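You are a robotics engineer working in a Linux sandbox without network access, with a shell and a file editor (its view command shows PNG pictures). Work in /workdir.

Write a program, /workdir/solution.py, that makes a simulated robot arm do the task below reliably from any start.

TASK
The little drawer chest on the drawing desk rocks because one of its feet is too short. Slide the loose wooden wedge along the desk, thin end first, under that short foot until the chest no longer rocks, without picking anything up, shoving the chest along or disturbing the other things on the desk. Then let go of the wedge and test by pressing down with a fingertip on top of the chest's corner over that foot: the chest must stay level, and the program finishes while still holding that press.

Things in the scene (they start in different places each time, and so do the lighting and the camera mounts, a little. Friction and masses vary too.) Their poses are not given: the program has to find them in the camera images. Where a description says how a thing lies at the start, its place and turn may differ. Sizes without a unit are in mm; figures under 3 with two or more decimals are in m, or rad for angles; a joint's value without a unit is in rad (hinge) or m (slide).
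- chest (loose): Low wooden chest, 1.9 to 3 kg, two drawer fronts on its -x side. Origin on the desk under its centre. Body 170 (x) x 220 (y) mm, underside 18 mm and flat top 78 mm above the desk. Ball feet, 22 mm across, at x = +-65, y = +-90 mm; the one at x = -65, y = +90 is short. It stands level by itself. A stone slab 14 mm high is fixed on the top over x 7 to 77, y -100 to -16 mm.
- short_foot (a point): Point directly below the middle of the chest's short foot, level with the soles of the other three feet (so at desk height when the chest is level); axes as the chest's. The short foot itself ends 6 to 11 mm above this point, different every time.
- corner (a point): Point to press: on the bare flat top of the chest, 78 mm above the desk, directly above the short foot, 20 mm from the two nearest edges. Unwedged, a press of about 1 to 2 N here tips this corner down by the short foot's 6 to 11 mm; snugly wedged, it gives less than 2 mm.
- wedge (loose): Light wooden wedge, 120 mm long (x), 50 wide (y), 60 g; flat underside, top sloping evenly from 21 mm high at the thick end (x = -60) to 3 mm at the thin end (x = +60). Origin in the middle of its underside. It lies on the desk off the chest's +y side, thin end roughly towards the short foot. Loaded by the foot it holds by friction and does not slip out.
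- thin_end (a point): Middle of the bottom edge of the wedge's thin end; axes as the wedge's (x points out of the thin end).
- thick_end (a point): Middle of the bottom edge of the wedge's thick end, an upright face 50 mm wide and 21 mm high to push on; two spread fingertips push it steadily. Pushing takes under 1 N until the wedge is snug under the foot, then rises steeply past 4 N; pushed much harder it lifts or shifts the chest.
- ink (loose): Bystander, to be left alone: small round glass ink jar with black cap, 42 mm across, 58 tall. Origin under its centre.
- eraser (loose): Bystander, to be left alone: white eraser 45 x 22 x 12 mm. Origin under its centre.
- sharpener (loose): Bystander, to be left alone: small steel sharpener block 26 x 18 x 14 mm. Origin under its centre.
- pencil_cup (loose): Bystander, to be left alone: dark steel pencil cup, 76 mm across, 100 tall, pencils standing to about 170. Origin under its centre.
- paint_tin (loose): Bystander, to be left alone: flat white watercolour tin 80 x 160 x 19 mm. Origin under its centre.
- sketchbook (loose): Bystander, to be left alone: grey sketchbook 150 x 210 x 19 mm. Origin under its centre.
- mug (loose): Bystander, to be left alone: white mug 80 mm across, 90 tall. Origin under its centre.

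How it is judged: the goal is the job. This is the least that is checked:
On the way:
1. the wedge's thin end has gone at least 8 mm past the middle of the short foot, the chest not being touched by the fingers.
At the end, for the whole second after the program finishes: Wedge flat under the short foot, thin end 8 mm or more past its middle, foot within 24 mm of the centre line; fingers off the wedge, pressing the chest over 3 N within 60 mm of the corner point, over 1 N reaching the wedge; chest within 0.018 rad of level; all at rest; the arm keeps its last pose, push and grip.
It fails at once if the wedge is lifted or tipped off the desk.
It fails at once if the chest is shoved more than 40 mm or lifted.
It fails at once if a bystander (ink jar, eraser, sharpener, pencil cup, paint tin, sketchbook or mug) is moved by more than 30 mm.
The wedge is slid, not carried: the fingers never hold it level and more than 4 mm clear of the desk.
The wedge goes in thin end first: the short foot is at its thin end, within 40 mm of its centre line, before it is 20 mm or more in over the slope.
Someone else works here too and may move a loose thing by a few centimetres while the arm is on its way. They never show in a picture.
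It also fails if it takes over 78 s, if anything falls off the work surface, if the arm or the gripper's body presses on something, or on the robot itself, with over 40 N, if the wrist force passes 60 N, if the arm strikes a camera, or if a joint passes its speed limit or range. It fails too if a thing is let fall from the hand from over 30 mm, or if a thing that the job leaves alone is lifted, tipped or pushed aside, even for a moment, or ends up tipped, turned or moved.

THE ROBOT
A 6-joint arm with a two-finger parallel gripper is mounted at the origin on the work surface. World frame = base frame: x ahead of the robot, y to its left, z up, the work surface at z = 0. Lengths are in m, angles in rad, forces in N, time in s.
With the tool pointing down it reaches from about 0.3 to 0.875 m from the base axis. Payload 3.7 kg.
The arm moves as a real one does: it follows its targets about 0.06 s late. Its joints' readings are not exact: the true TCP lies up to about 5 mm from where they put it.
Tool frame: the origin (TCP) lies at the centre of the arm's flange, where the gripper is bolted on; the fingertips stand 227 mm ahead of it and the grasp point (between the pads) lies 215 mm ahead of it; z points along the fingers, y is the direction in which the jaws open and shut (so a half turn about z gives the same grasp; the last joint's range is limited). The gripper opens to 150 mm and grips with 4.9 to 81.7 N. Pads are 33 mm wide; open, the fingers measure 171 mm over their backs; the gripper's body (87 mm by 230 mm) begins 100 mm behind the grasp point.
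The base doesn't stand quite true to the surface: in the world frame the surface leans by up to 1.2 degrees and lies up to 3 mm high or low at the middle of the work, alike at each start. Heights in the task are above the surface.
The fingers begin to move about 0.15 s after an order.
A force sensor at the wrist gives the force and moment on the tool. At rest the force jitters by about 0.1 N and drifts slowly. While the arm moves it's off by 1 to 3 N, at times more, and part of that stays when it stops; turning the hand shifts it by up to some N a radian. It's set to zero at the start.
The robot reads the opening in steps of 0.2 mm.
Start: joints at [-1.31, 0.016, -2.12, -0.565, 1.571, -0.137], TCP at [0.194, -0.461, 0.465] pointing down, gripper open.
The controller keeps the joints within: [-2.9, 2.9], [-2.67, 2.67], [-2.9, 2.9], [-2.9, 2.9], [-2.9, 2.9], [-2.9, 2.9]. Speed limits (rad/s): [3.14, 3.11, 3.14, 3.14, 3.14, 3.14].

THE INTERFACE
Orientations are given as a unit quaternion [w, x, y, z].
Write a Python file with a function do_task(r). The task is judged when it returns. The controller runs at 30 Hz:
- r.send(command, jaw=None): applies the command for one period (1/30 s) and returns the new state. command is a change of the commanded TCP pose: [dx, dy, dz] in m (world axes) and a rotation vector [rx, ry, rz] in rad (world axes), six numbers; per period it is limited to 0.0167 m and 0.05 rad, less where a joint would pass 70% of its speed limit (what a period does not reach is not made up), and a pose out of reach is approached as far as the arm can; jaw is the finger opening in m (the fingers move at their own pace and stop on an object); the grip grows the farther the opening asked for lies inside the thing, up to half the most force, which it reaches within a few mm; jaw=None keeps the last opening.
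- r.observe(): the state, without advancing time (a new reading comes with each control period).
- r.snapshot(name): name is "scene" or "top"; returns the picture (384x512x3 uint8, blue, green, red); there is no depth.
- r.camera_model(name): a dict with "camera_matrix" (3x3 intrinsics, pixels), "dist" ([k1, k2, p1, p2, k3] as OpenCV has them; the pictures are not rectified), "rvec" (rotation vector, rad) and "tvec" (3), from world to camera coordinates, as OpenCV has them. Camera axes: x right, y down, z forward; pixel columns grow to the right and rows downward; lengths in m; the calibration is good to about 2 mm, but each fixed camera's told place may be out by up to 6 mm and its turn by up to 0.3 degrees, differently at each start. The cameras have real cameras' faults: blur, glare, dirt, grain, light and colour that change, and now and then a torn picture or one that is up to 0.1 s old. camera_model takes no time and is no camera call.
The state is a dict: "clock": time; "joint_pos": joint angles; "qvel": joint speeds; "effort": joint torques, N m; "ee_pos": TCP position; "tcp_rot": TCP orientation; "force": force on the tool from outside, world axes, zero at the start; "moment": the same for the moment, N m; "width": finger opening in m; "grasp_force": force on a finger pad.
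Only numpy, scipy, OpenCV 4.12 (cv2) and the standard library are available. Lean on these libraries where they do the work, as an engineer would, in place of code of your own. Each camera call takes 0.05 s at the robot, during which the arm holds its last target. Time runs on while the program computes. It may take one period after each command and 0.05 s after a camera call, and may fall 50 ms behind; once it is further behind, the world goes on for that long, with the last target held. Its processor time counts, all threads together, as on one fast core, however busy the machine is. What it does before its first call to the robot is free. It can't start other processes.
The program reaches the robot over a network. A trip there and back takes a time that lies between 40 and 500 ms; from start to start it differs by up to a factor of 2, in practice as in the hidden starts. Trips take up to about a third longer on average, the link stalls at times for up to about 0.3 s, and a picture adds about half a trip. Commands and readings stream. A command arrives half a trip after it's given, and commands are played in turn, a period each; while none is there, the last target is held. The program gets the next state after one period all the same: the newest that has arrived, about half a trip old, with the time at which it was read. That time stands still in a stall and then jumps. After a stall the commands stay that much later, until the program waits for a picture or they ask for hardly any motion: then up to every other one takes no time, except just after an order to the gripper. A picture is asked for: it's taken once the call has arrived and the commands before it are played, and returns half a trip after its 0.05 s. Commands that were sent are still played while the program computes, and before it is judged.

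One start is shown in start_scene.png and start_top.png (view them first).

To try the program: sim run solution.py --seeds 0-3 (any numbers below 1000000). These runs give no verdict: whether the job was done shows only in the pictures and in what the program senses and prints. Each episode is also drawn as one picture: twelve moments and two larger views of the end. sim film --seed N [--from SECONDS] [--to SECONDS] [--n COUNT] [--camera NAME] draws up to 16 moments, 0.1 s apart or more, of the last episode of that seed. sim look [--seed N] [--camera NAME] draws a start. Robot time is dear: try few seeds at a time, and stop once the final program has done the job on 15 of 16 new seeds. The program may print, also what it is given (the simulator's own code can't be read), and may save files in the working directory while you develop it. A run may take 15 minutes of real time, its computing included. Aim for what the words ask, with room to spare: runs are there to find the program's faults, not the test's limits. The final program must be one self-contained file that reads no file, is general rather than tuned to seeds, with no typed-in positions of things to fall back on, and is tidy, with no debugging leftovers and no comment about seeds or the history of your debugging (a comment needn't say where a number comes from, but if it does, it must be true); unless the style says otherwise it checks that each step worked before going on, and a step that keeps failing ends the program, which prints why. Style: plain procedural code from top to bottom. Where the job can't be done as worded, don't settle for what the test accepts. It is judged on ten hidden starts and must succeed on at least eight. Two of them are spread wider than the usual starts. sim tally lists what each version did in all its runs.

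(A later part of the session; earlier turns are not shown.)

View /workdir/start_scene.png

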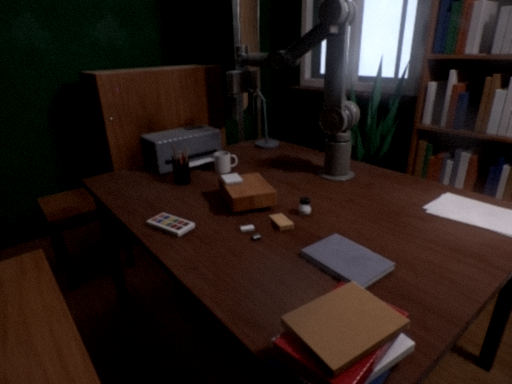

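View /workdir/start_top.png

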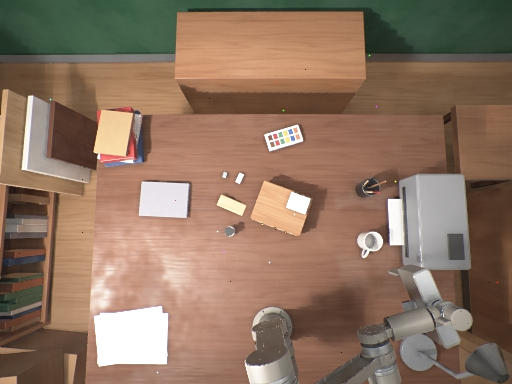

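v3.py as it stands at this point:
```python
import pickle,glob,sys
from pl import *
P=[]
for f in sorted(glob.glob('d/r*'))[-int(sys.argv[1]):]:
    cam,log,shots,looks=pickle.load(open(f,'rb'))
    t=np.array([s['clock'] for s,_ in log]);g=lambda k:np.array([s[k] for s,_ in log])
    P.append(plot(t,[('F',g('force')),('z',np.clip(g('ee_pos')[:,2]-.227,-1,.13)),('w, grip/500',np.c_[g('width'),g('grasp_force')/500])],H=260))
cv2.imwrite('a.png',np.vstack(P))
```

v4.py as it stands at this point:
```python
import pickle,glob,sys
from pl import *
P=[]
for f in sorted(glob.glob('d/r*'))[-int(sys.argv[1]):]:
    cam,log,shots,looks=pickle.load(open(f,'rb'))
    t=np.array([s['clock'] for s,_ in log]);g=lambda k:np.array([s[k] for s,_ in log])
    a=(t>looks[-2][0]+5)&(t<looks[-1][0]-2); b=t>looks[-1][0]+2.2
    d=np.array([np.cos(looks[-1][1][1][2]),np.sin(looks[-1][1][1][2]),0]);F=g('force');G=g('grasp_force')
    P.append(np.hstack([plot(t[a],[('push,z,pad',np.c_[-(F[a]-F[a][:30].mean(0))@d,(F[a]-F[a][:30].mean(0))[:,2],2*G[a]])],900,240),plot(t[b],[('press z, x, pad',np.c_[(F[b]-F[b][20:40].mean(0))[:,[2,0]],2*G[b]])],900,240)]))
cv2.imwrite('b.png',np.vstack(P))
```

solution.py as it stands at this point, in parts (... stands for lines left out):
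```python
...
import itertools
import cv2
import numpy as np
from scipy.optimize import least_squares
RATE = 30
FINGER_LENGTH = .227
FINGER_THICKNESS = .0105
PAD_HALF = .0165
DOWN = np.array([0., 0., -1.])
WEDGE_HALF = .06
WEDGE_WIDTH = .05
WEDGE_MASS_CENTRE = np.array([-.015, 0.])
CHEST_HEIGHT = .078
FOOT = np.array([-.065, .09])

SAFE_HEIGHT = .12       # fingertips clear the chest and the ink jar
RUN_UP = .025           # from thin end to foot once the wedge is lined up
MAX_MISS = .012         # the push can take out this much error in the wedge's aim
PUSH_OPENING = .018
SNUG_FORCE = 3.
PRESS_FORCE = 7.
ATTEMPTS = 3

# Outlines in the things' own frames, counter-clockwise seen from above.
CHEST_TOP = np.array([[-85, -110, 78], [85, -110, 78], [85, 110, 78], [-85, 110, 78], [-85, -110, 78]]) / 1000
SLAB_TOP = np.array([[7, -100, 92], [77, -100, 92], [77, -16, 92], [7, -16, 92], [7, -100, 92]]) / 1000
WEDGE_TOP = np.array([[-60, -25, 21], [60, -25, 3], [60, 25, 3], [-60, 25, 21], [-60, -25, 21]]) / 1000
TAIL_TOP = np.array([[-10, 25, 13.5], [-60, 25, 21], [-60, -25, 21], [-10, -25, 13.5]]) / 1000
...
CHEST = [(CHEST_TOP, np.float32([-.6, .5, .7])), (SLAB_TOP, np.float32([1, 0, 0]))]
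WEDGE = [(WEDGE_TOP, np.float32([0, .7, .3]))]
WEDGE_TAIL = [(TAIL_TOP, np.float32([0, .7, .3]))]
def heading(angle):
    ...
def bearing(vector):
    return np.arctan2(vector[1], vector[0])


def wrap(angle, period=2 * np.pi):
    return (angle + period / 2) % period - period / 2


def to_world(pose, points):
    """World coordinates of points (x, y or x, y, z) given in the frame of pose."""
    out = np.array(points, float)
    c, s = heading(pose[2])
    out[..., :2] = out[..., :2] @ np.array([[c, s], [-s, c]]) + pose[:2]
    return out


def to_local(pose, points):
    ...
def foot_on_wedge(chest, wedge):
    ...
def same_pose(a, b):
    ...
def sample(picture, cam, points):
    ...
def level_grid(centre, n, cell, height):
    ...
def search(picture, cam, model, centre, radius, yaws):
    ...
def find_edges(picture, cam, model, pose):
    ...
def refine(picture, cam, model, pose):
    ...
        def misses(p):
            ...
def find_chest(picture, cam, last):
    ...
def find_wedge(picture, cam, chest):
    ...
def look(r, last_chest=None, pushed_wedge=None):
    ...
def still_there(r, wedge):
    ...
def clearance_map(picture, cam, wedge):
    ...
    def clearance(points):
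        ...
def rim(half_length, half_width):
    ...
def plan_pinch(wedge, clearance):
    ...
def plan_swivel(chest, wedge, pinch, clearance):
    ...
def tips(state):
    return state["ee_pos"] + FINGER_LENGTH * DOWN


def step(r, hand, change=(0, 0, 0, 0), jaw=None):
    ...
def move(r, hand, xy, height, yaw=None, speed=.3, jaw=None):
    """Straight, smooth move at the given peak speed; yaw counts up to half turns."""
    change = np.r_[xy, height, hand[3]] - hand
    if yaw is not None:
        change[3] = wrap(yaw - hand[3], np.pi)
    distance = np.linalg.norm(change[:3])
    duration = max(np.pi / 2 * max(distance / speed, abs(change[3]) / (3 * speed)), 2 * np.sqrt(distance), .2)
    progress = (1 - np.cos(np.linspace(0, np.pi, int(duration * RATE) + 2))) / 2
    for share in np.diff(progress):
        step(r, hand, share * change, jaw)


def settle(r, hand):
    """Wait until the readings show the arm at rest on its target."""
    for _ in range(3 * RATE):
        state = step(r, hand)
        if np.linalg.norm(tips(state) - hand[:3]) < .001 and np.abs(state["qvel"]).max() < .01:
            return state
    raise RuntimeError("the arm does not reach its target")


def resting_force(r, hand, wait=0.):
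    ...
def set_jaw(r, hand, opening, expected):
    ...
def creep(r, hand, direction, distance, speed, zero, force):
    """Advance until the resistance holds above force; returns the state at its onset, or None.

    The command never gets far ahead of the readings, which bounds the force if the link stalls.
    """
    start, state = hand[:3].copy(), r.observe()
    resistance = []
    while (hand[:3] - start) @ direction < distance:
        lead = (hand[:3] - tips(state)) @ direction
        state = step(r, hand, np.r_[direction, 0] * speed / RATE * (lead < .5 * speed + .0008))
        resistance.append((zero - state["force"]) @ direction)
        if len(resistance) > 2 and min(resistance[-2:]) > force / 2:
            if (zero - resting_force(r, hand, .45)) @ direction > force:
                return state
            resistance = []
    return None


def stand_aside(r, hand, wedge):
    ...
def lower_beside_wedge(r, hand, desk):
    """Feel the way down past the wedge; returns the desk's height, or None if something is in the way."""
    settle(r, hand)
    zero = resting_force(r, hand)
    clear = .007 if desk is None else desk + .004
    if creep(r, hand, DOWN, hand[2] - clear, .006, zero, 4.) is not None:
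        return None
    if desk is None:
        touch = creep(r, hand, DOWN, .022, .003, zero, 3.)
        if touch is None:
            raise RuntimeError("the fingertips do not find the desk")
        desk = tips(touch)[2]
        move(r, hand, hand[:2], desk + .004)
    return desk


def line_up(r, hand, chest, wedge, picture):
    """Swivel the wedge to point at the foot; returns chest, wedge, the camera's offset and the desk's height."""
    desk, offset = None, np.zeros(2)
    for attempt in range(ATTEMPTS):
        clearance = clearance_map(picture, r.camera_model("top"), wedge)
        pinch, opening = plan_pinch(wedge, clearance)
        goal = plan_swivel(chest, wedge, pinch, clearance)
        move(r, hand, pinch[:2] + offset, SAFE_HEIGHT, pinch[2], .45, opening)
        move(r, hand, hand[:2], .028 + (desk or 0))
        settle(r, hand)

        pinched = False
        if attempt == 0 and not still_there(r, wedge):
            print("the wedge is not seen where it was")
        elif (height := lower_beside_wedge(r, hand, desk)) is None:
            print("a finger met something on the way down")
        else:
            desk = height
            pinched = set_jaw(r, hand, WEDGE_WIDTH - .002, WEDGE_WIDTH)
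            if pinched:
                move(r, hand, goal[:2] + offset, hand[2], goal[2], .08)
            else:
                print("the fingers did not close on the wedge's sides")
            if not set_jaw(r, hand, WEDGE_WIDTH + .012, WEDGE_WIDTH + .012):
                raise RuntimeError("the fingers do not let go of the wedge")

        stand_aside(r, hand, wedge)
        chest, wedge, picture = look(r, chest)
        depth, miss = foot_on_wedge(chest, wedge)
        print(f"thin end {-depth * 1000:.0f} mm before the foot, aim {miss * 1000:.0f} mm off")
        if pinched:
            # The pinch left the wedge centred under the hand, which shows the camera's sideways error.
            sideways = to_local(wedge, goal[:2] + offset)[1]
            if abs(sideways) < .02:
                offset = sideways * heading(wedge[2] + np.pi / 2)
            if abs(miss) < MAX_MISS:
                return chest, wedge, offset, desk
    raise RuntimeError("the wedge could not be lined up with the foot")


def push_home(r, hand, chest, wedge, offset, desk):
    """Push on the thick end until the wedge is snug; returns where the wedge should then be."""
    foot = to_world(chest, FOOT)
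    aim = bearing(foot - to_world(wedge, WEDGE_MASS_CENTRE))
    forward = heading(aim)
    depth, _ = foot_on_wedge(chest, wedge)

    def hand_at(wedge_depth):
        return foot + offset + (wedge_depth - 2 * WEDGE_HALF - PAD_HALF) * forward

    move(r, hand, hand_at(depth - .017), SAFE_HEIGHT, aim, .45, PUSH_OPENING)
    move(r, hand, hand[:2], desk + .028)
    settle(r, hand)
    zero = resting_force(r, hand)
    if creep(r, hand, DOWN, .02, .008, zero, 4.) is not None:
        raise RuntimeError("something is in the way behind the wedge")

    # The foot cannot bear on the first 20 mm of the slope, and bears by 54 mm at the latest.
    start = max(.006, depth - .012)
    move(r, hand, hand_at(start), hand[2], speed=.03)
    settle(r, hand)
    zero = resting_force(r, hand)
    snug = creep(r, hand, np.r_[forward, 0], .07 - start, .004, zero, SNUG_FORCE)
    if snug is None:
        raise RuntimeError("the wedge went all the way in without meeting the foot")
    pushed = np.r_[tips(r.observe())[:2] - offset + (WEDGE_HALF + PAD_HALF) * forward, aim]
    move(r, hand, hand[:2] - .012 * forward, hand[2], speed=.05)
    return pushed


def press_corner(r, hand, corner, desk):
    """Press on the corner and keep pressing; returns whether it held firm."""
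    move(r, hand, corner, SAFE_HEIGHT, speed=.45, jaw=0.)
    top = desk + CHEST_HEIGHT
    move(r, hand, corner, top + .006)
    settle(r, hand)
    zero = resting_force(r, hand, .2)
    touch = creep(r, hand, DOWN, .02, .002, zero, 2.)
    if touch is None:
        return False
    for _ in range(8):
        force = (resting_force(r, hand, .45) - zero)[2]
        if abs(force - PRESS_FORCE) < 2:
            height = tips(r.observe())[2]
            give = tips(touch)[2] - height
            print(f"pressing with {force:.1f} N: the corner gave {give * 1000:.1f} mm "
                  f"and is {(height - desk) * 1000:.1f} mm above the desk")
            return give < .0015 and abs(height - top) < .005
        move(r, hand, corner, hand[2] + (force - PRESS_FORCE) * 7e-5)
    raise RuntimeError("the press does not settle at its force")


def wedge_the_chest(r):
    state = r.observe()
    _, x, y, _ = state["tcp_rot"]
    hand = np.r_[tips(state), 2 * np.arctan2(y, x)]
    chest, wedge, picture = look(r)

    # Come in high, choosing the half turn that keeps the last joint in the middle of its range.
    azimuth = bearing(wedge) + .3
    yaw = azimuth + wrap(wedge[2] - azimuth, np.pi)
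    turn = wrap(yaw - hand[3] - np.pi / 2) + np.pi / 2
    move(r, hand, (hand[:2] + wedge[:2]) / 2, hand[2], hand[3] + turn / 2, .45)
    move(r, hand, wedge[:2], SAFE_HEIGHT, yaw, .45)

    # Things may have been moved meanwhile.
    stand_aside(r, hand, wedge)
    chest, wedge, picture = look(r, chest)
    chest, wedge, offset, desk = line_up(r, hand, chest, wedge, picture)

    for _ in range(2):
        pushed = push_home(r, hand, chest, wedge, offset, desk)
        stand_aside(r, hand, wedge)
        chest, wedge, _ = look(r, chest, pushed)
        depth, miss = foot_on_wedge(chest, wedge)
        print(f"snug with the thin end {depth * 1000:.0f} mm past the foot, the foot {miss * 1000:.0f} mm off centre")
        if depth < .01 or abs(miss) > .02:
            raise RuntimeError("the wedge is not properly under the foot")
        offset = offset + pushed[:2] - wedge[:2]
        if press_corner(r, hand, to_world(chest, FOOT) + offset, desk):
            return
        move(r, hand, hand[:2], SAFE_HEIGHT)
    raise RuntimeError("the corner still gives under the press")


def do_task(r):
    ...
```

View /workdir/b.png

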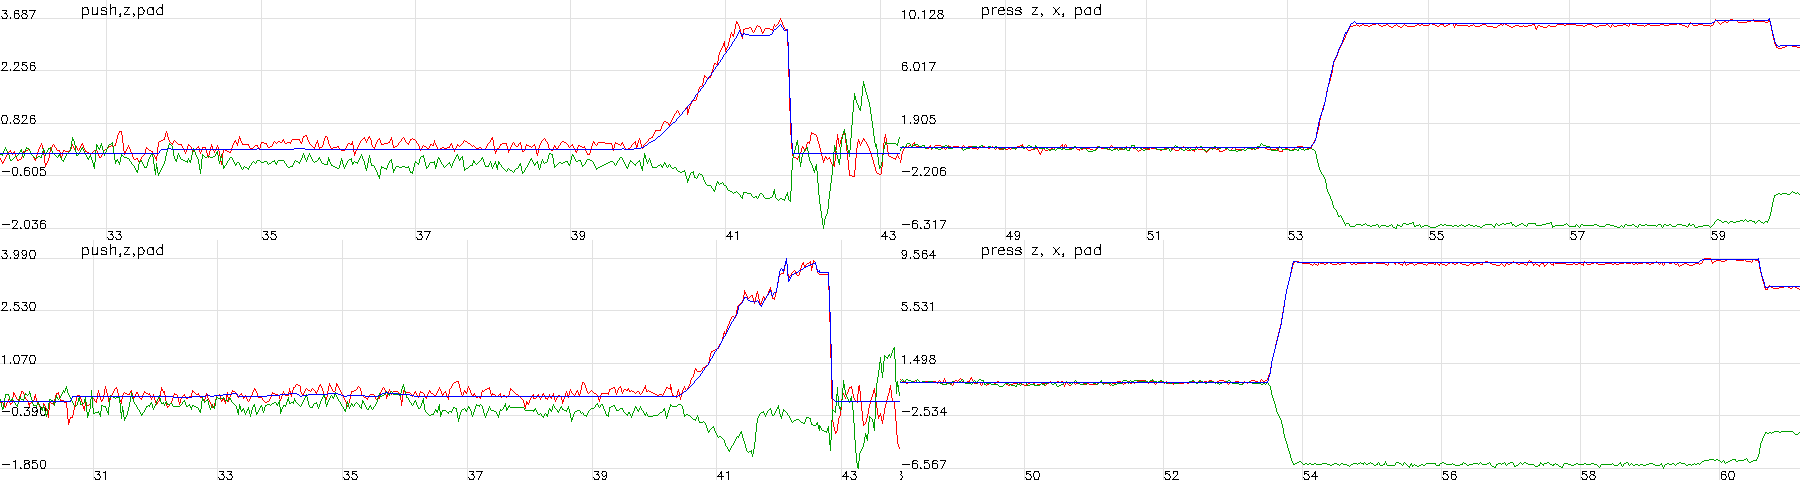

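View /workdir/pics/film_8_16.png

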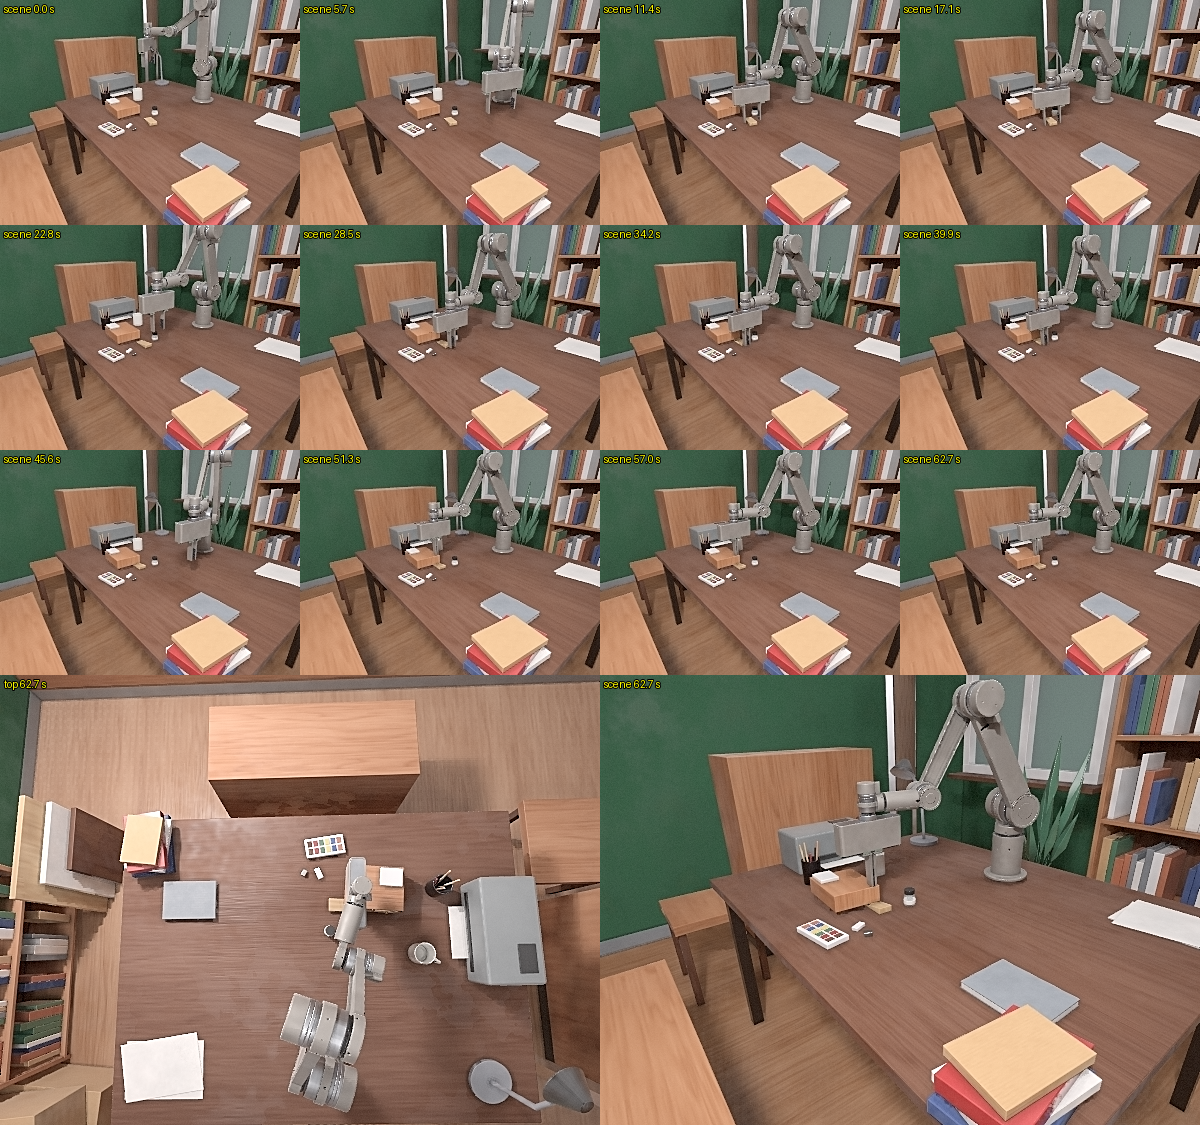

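```bash
cd /workdir; cat > ed.py <<'E'
s=open('solution.py').read()
def rep(a,b):
    global s
    assert s.count(a)==1,a
    s=s.replace(a,b)
rep('''SNUG_FORCE = 3.
PRESS_FORCE = 7.
''','''PINCH_OPENING = .0496   # a light grip, so the wedge can slip in the pads and stay on the desk
PINCH_HEIGHT = .005
SNUG_FORCE = 2.5
PRESS_FORCES = (5., 14.)
''')
rep('''def to_world(''','''def half_turn(yaw, near):
    """The yaw that gives the same grasp and is closest to near."""
    return near + wrap(yaw - near, np.pi)


def to_world(''')
rep('''at the given peak speed; yaw counts up to half turns."""
    change = np.r_[xy, height, hand[3]] - hand
    if yaw is not None:
        change[3] = wrap(yaw - hand[3], np.pi)
''','''at no more than the given speed."""
    change = np.r_[xy, height, hand[3] if yaw is None else yaw] - hand
''')
rep("returns the state at its onset, or None.","returns the last state before contact, or None.")
rep('''    start, state = hand[:3].copy(), r.observe()
''','''    start = hand[:3].copy()
    free = state = r.observe()
''')
rep('''        if len(resistance) > 2 and''','''        if state["grasp_force"] < .2:
            free = state
        if len(resistance) > 2 and''')
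rep('''                return state
            resistance''','''                return free
            resistance''')
rep("desk + .004\n    if creep","desk + PINCH_HEIGHT\n    if creep")
rep("clear = .007 if","clear = .006 if")
rep("hand[:2], desk + .004)","hand[:2], desk + PINCH_HEIGHT)")
rep("SAFE_HEIGHT, pinch[2], .45","SAFE_HEIGHT, half_turn(pinch[2], hand[3]), .45")
rep("hand[:2], .028 + (desk or 0))","hand[:2], .028 + (desk or 0), speed=.18)")
rep("hand[:2], desk + .028)","hand[:2], desk + .028, speed=.18)")
rep("WEDGE_WIDTH - .002, WEDGE_WIDTH)","PINCH_OPENING, WEDGE_WIDTH)")
rep('''                move(r, hand, goal[:2] + offset, hand[2], goal[2], .08)
''','''                # Sinking by more than the desk can lean keeps the wedge sliding on it.
                sink = .0005 + .022 * np.linalg.norm(goal[:2] - pinch[:2])
                move(r, hand, hand[:2], hand[2] - .001)
                move(r, hand, goal[:2] + offset, hand[2] - sink, half_turn(goal[2], hand[3]), .08)
''')
rep("sink = .0005 + .022 *","sink = .022 *")
rep("SAFE_HEIGHT, aim, .45","SAFE_HEIGHT, half_turn(aim, hand[3]), .45")
rep(".07 - start, .004,",".07 - start, .005,")
rep("corner, top + .006)","corner, top + .006, speed=.06)")
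rep('''        if abs(force - PRESS_FORCE) < 2:''','''        if PRESS_FORCES[0] < force < PRESS_FORCES[1]:''')
rep("abs(height - top) < .005","abs(height - top) < .008")
rep("hand[2] + (force - PRESS_FORCE) * 7e-5)","hand[2] + (.0004 if force > PRESS_FORCES[0] else -.0004))")
rep('''    azimuth = bearing(wedge) + .3
    yaw = azimuth + wrap(wedge[2] - azimuth, np.pi)
    turn = wrap(yaw - hand[3] - np.pi / 2) + np.pi / 2
    move(r, hand, (hand[:2] + wedge[:2]) / 2, hand[2], hand[3] + turn / 2, .45)
''','''    yaw = half_turn(wedge[2], bearing(wedge) + .3)
    move(r, hand, (hand[:2] + wedge[:2]) / 2, hand[2], (hand[3] + yaw) / 2, .45)
''')
rep("2 * np.arctan2(y, x)]","wrap(2 * np.arctan2(y, x))]")
rep("# Things may have been moved meanwhile.","# Look again: things may have been moved while the arm was on its way.")
open('solution.py','w').write(s)
E
python3 ed.py; cat solution.py wrap.txt > dev.py; for s in 47 11 28 100; do sim run dev.py --seeds $s; done; python3 v3.py 4; python3 v4.py 4
```

View /workdir/a.png

View /workdir/b.png

```text
seed 47: ran (62.0 s, 0.53 s of it while the program computed)
  peaks (forces smoothed over 0.04 s; joint_speed as a share of its limit): {'wrist_N': 25.8, 'joint_speed': 0.31}
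  printed:
       t=1.6 chest [ 0.4886 -0.1407  5.2906] wedge [0.6236 0.035  3.7281] [-59.1   7.3]
       t=7.0 chest [ 0.4889 -0.1407  5.2883] wedge [0.6237 0.035  3.7285] [-58.8   7.7]
       t=25.7 chest [ 0.4889 -0.1407  5.2884] wedge [0.5984 0.0129 3.7799] [-25.6  -1.1]
    thin end 26 mm before the foot, aim -1 mm off
       offset [ 2.  -2.7] desk -4.7
       t=50.7 chest [ 0.4888 -0.1409  5.2847] wedge [ 0.5352 -0.0313 -2.5279] [51.6  1.7]
    snug with the thin end 52 mm past the foot, the foot 2 mm off centre
       offset [ -7.  -10.4]
    pressing with 10.0 N: the corner gave 0.4 mm and is 74.9 mm above the desk
    done: the chest stands firm
seed 47 drawn, picture: /workdir/pics/film_9_47.png
1 run
seed 11: ran (52.92 s, 0.68 s of it while the program computed)
  peaks (forces smoothed over 0.04 s; joint_speed as a share of its limit): {'wrist_N': 27.6, 'joint_speed': 0.33}
  printed:
       t=1.1 chest [ 0.4103 -0.1523  5.5176] wedge [0.5207 0.0221 4.1771] [-43.8 -48.7]
       t=6.6 chest [ 0.4101 -0.1522  5.5152] wedge [0.5205 0.022  4.1765] [-43.6 -48.5]
       t=25.8 chest [ 0.4101 -0.1522  5.5187] wedge [0.4861 0.0186 3.9202] [-25.8   0.7]
    thin end 26 mm before the foot, aim 1 mm off
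       offset [ 2.9 -3. ] desk -5.6
       t=41.8 chest [ 0.4111 -0.1529  5.5132] wedge [ 0.4511 -0.0163 -2.3546] [24.1  1.9]
    snug with the thin end 24 mm past the foot, the foot 2 mm off centre
       offset [ 4.3 -1.8]
    pressing with 10.9 N: the corner gave 0.4 mm and is 74.8 mm above the desk
    done: the chest stands firm
seed 11 drawn, picture: /workdir/pics/film_10_11.png
1 run
seed 28: ran (52.88 s, 0.47 s of it while the program computed)
  peaks (forces smoothed over 0.04 s; joint_speed as a share of its limit): {'wrist_N': 22.21, 'joint_speed': 0.33}
  printed:
       t=1.0 chest [0.5278 0.0582 6.1383] wedge [0.4924 0.3022 4.5808] [-86.3   3.3]
       t=6.9 chest [0.5278 0.0582 6.1381] wedge [0.4924 0.3022 4.5798] [-86.4   3.5]
       t=24.8 chest [0.5278 0.0583 6.1381] wedge [0.4859 0.2422 4.6276] [-26.   -2.2]
    thin end 26 mm before the foot, aim -2 mm off
       offset [ 2.  -0.2] desk -3.6
       t=41.9 chest [0.528  0.0582 6.1349] wedge [ 0.4798  0.1969 -1.6836] [19.8  1.7]
    snug with the thin end 20 mm past the foot, the foot 2 mm off centre
       offset [ 2.1 -8.1]
    pressing with 11.7 N: the corner gave 0.3 mm and is 75.0 mm above the desk
    done: the chest stands firm
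seed 28 drawn, picture: /workdir/pics/film_11_28.png
1 run
seed 100: ran (54.73 s, 0.58 s of it while the program computed)
  peaks (forces smoothed over 0.04 s; joint_speed as a share of its limit): {'wrist_N': 18.02, 'joint_speed': 0.31}
  printed:
       t=0.9 chest [5.1090e-01 4.3000e-03 6.0792e+00] wedge [0.5016 0.2427 4.6041] [-80.3 -21.1]
       t=6.4 chest [5.1130e-01 4.1000e-03 6.0768e+00] wedge [0.5017 0.2425 4.6052] [-80.  -20.7]
       t=23.3 chest [5.1140e-01 4.2000e-03 6.0764e+00] wedge [0.485  0.1902 4.5018] [-26.6  -0.7]
    thin end 27 mm before the foot, aim -1 mm off
       offset [-1.2  0.3] desk -4.0
       t=44.1 chest [5.1160e-01 3.8000e-03 6.0767e+00] wedge [ 0.4671  0.1126 -1.7958] [52.7  1. ]
    snug with the thin end 53 mm past the foot, the foot 1 mm off centre
       offset [0.9 7. ]
    pressing with 8.0 N: the corner gave 0.3 mm and is 75.3 mm above the desk
    done: the chest stands firm
seed 100 drawn, picture: /workdir/pics/film_12_100.png
1 run
```

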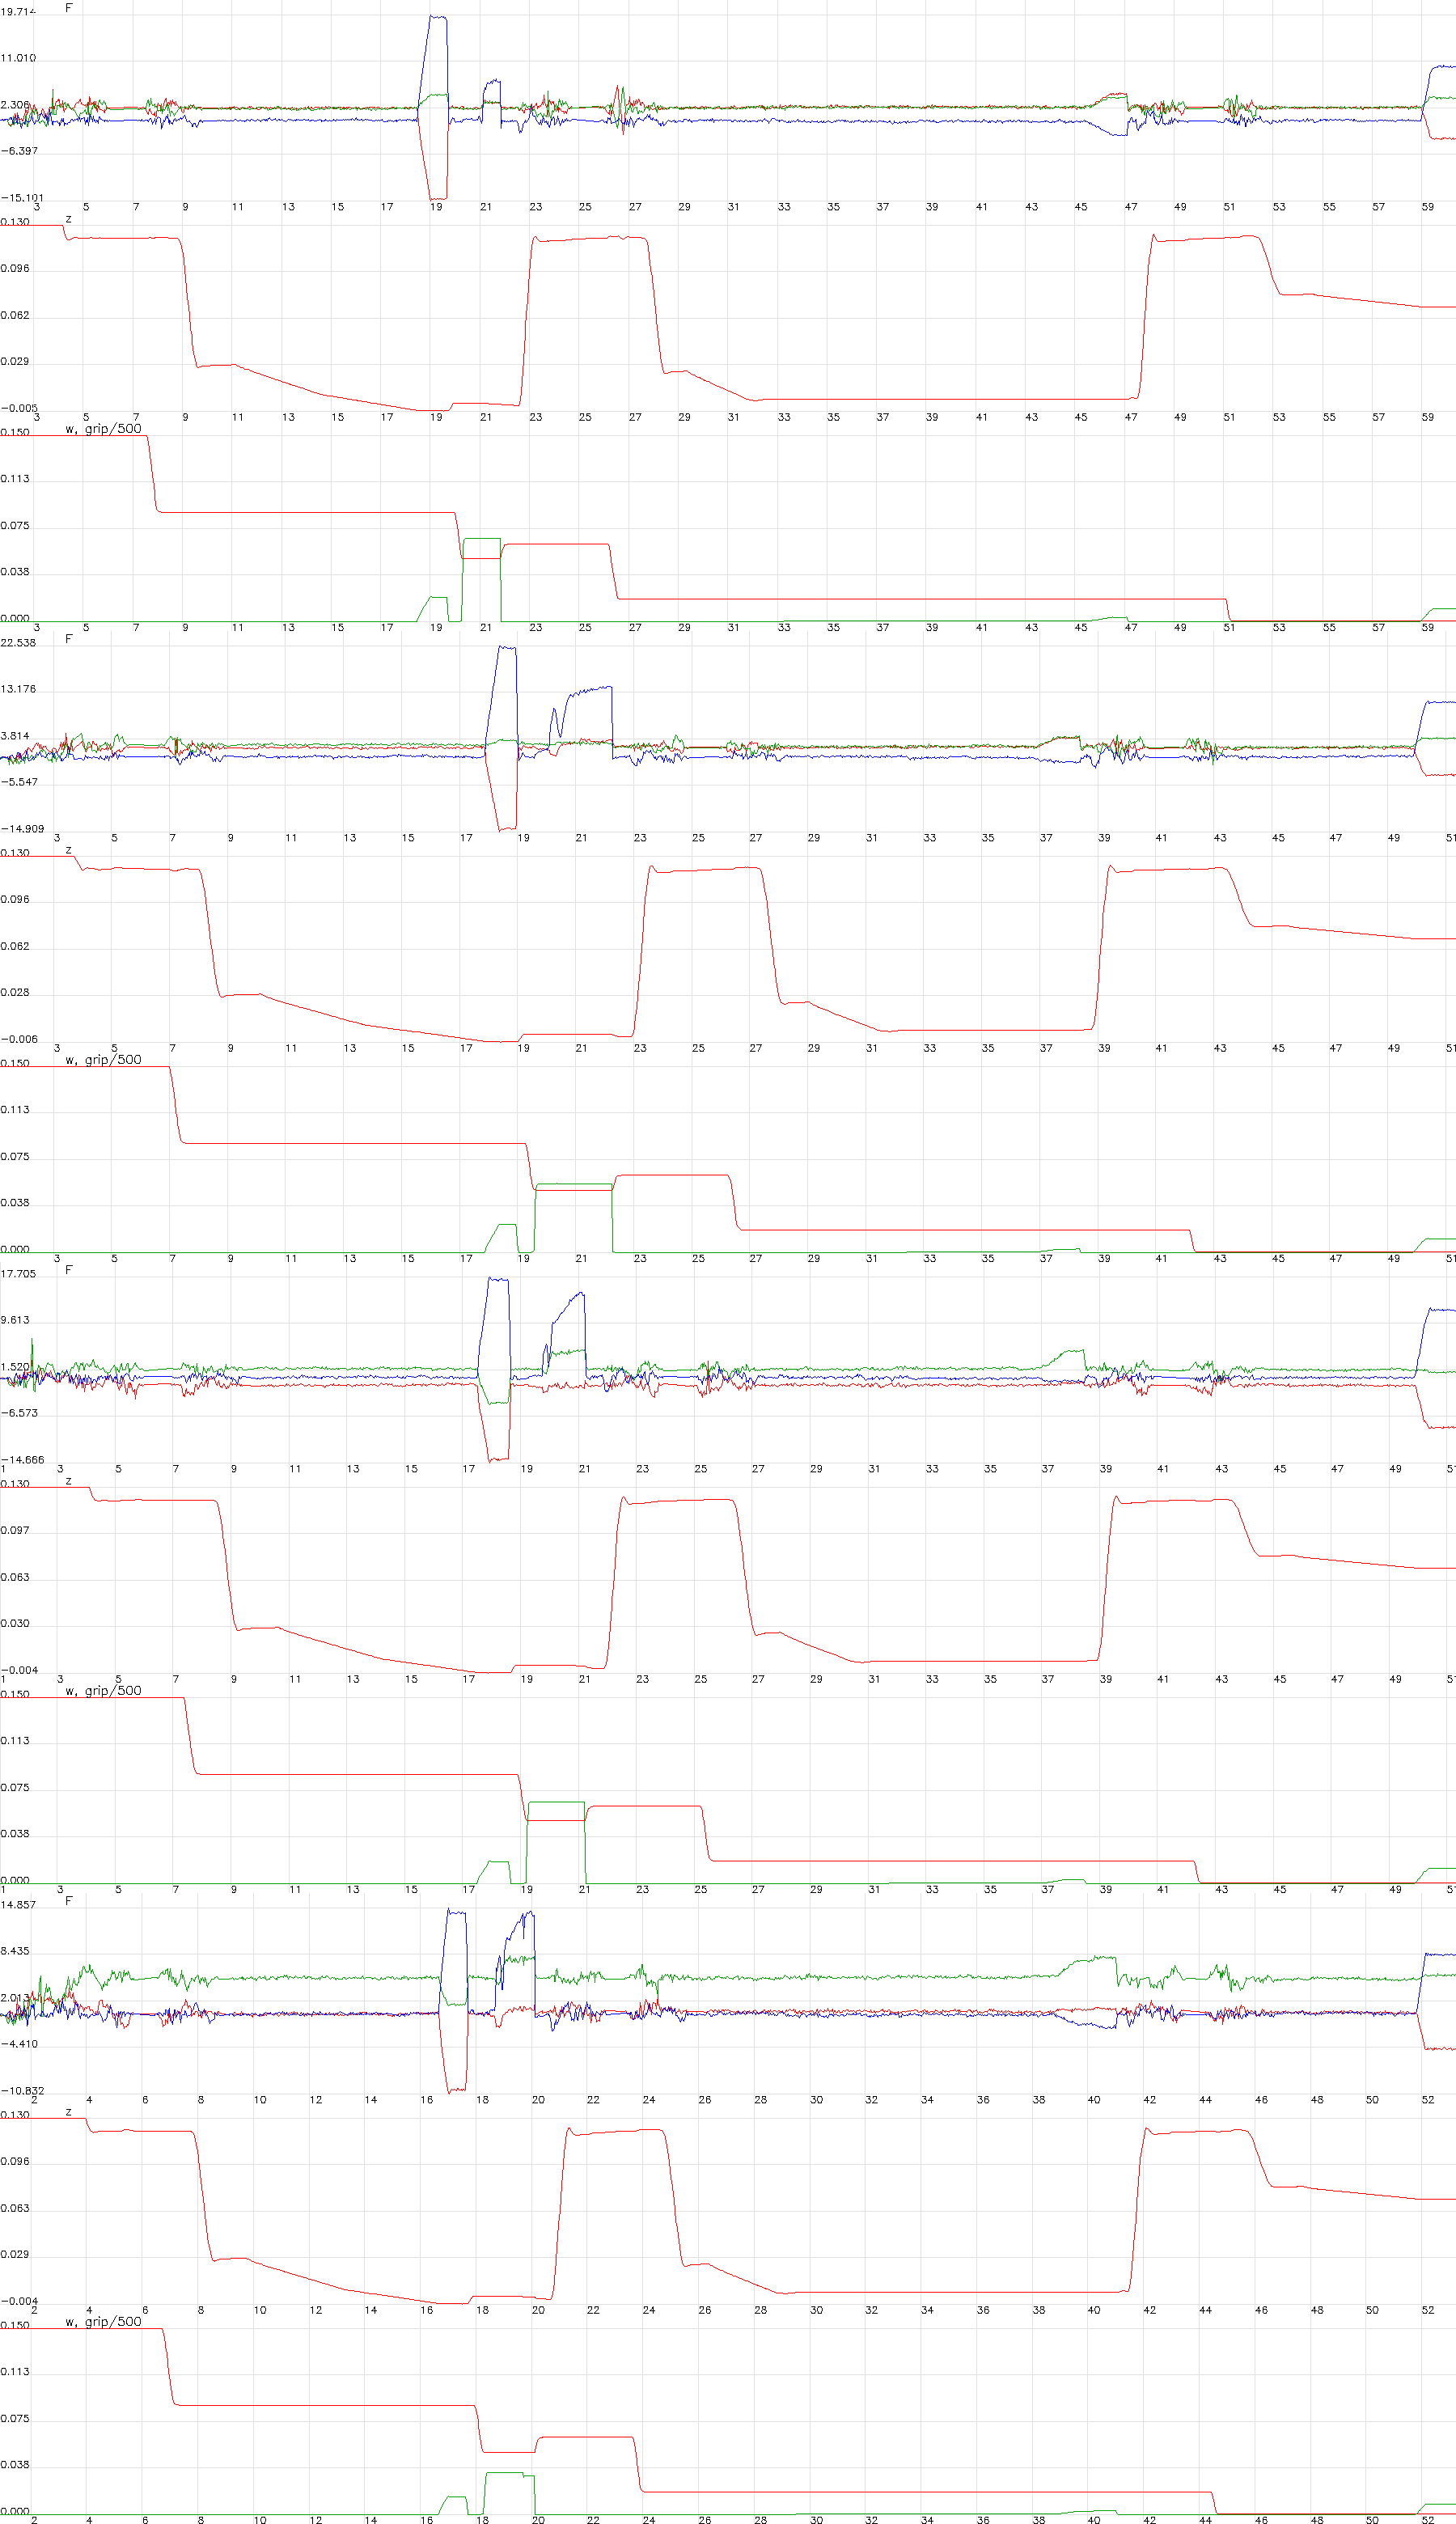

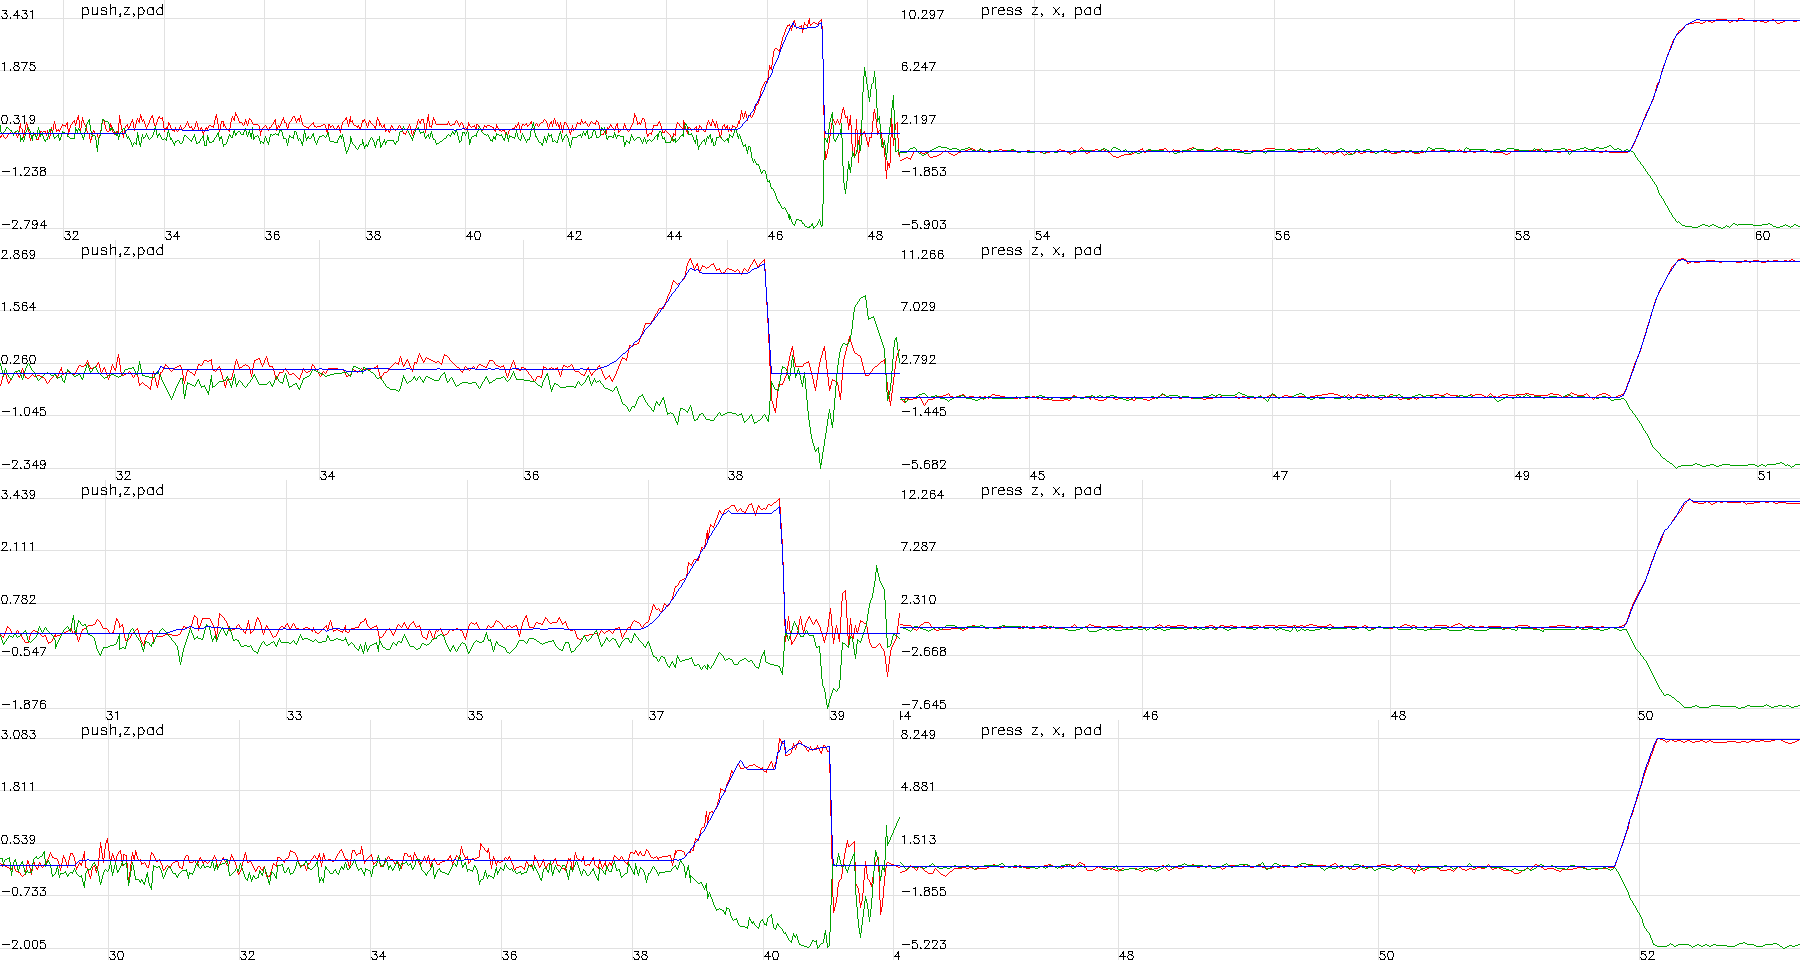

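```bash
cd /workdir; cat > t5.py <<'E'
import pickle,glob,sys
from solution import *
out=[]
for f in sorted(glob.glob('d/r*'))[-int(sys.argv[1]):]:
    cam,log,shots,looks=pickle.load(open(f,'rb'))
    t,(c,w,pic)=looks[1]
    im=[i for tt,i in shots if tt>t+1][0].astype('f4')
    line=''
    for M,p in((CHEST,c),(WEDGE,w)):
        q,sh=refine(im,cam,M,p); line+='share %.2f d %.1f %.3f |'%(sh,1000*np.linalg.norm(q[:2]-p[:2]),q[2]-p[2])
        o=[]
        for a in range(8):
            p2=p+np.r_[.025*heading(p[2]+a*np.pi/4),0];q,sh=refine(im,cam,M,p2);o.append('%.2f'%sh if same_pose(q,p2) else ' -  ')
        line+=' '.join(o)+' || '
    print(line)
    cl=clearance_map(pic,cam,w);pin,op=plan_pinch(w,cl);g=plan_swivel(c,w,pin,cl)
    z=lambda i:np.clip(i[120:270,160:340],0,255).astype('u1')
    out.append(np.vstack([z(looks[0][1][2]),z(pic),z(im),z(looks[-2][1][2]),z(looks[-1][1][2])]))
cv2.imwrite('a.png',cv2.resize(np.hstack(out),None,fx=1.7,fy=1.7,interpolation=cv2.INTER_CUBIC))
E
python3 t5.py 6
```

View /workdir/a.png

```text
share 0.73 d 0.3 0.003 | -    -   0.35  -    -    -    -    -   || share 0.61 d 2.2 0.057 | -    -    -    -    -    -    -    -   || 
share 0.70 d 0.3 0.004 |0.43 0.26 0.36  -   0.49  -   0.39  -   || share 0.46 d 1.4 -0.037 |0.64  -    -    -   0.64 0.46 0.46  -   || 
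share 0.67 d 0.2 0.001 | -    -   0.27  -   0.48  -   0.24  -   || share 0.54 d 1.6 -0.030 |0.46  -    -    -    -    -    -    -   || 
share 0.62 d 0.5 -0.010 | -    -    -    -    -    -   0.31  -   || share 0.50 d 1.4 0.019 | -    -    -    -    -    -   0.25  -   || 
share 0.78 d 0.4 -0.001 |0.34  -    -    -    -    -   0.38  -   || share 0.82 d 0.4 0.004 | -    -   0.29  -    -   0.32  -    -   || 
share 0.74 d 0.5 0.007 |0.45  -   0.33  -   0.40  -   0.34  -   || share 0.71 d 0.5 -0.011 | -    -    -    -   0.54  -    -    -   ||
```

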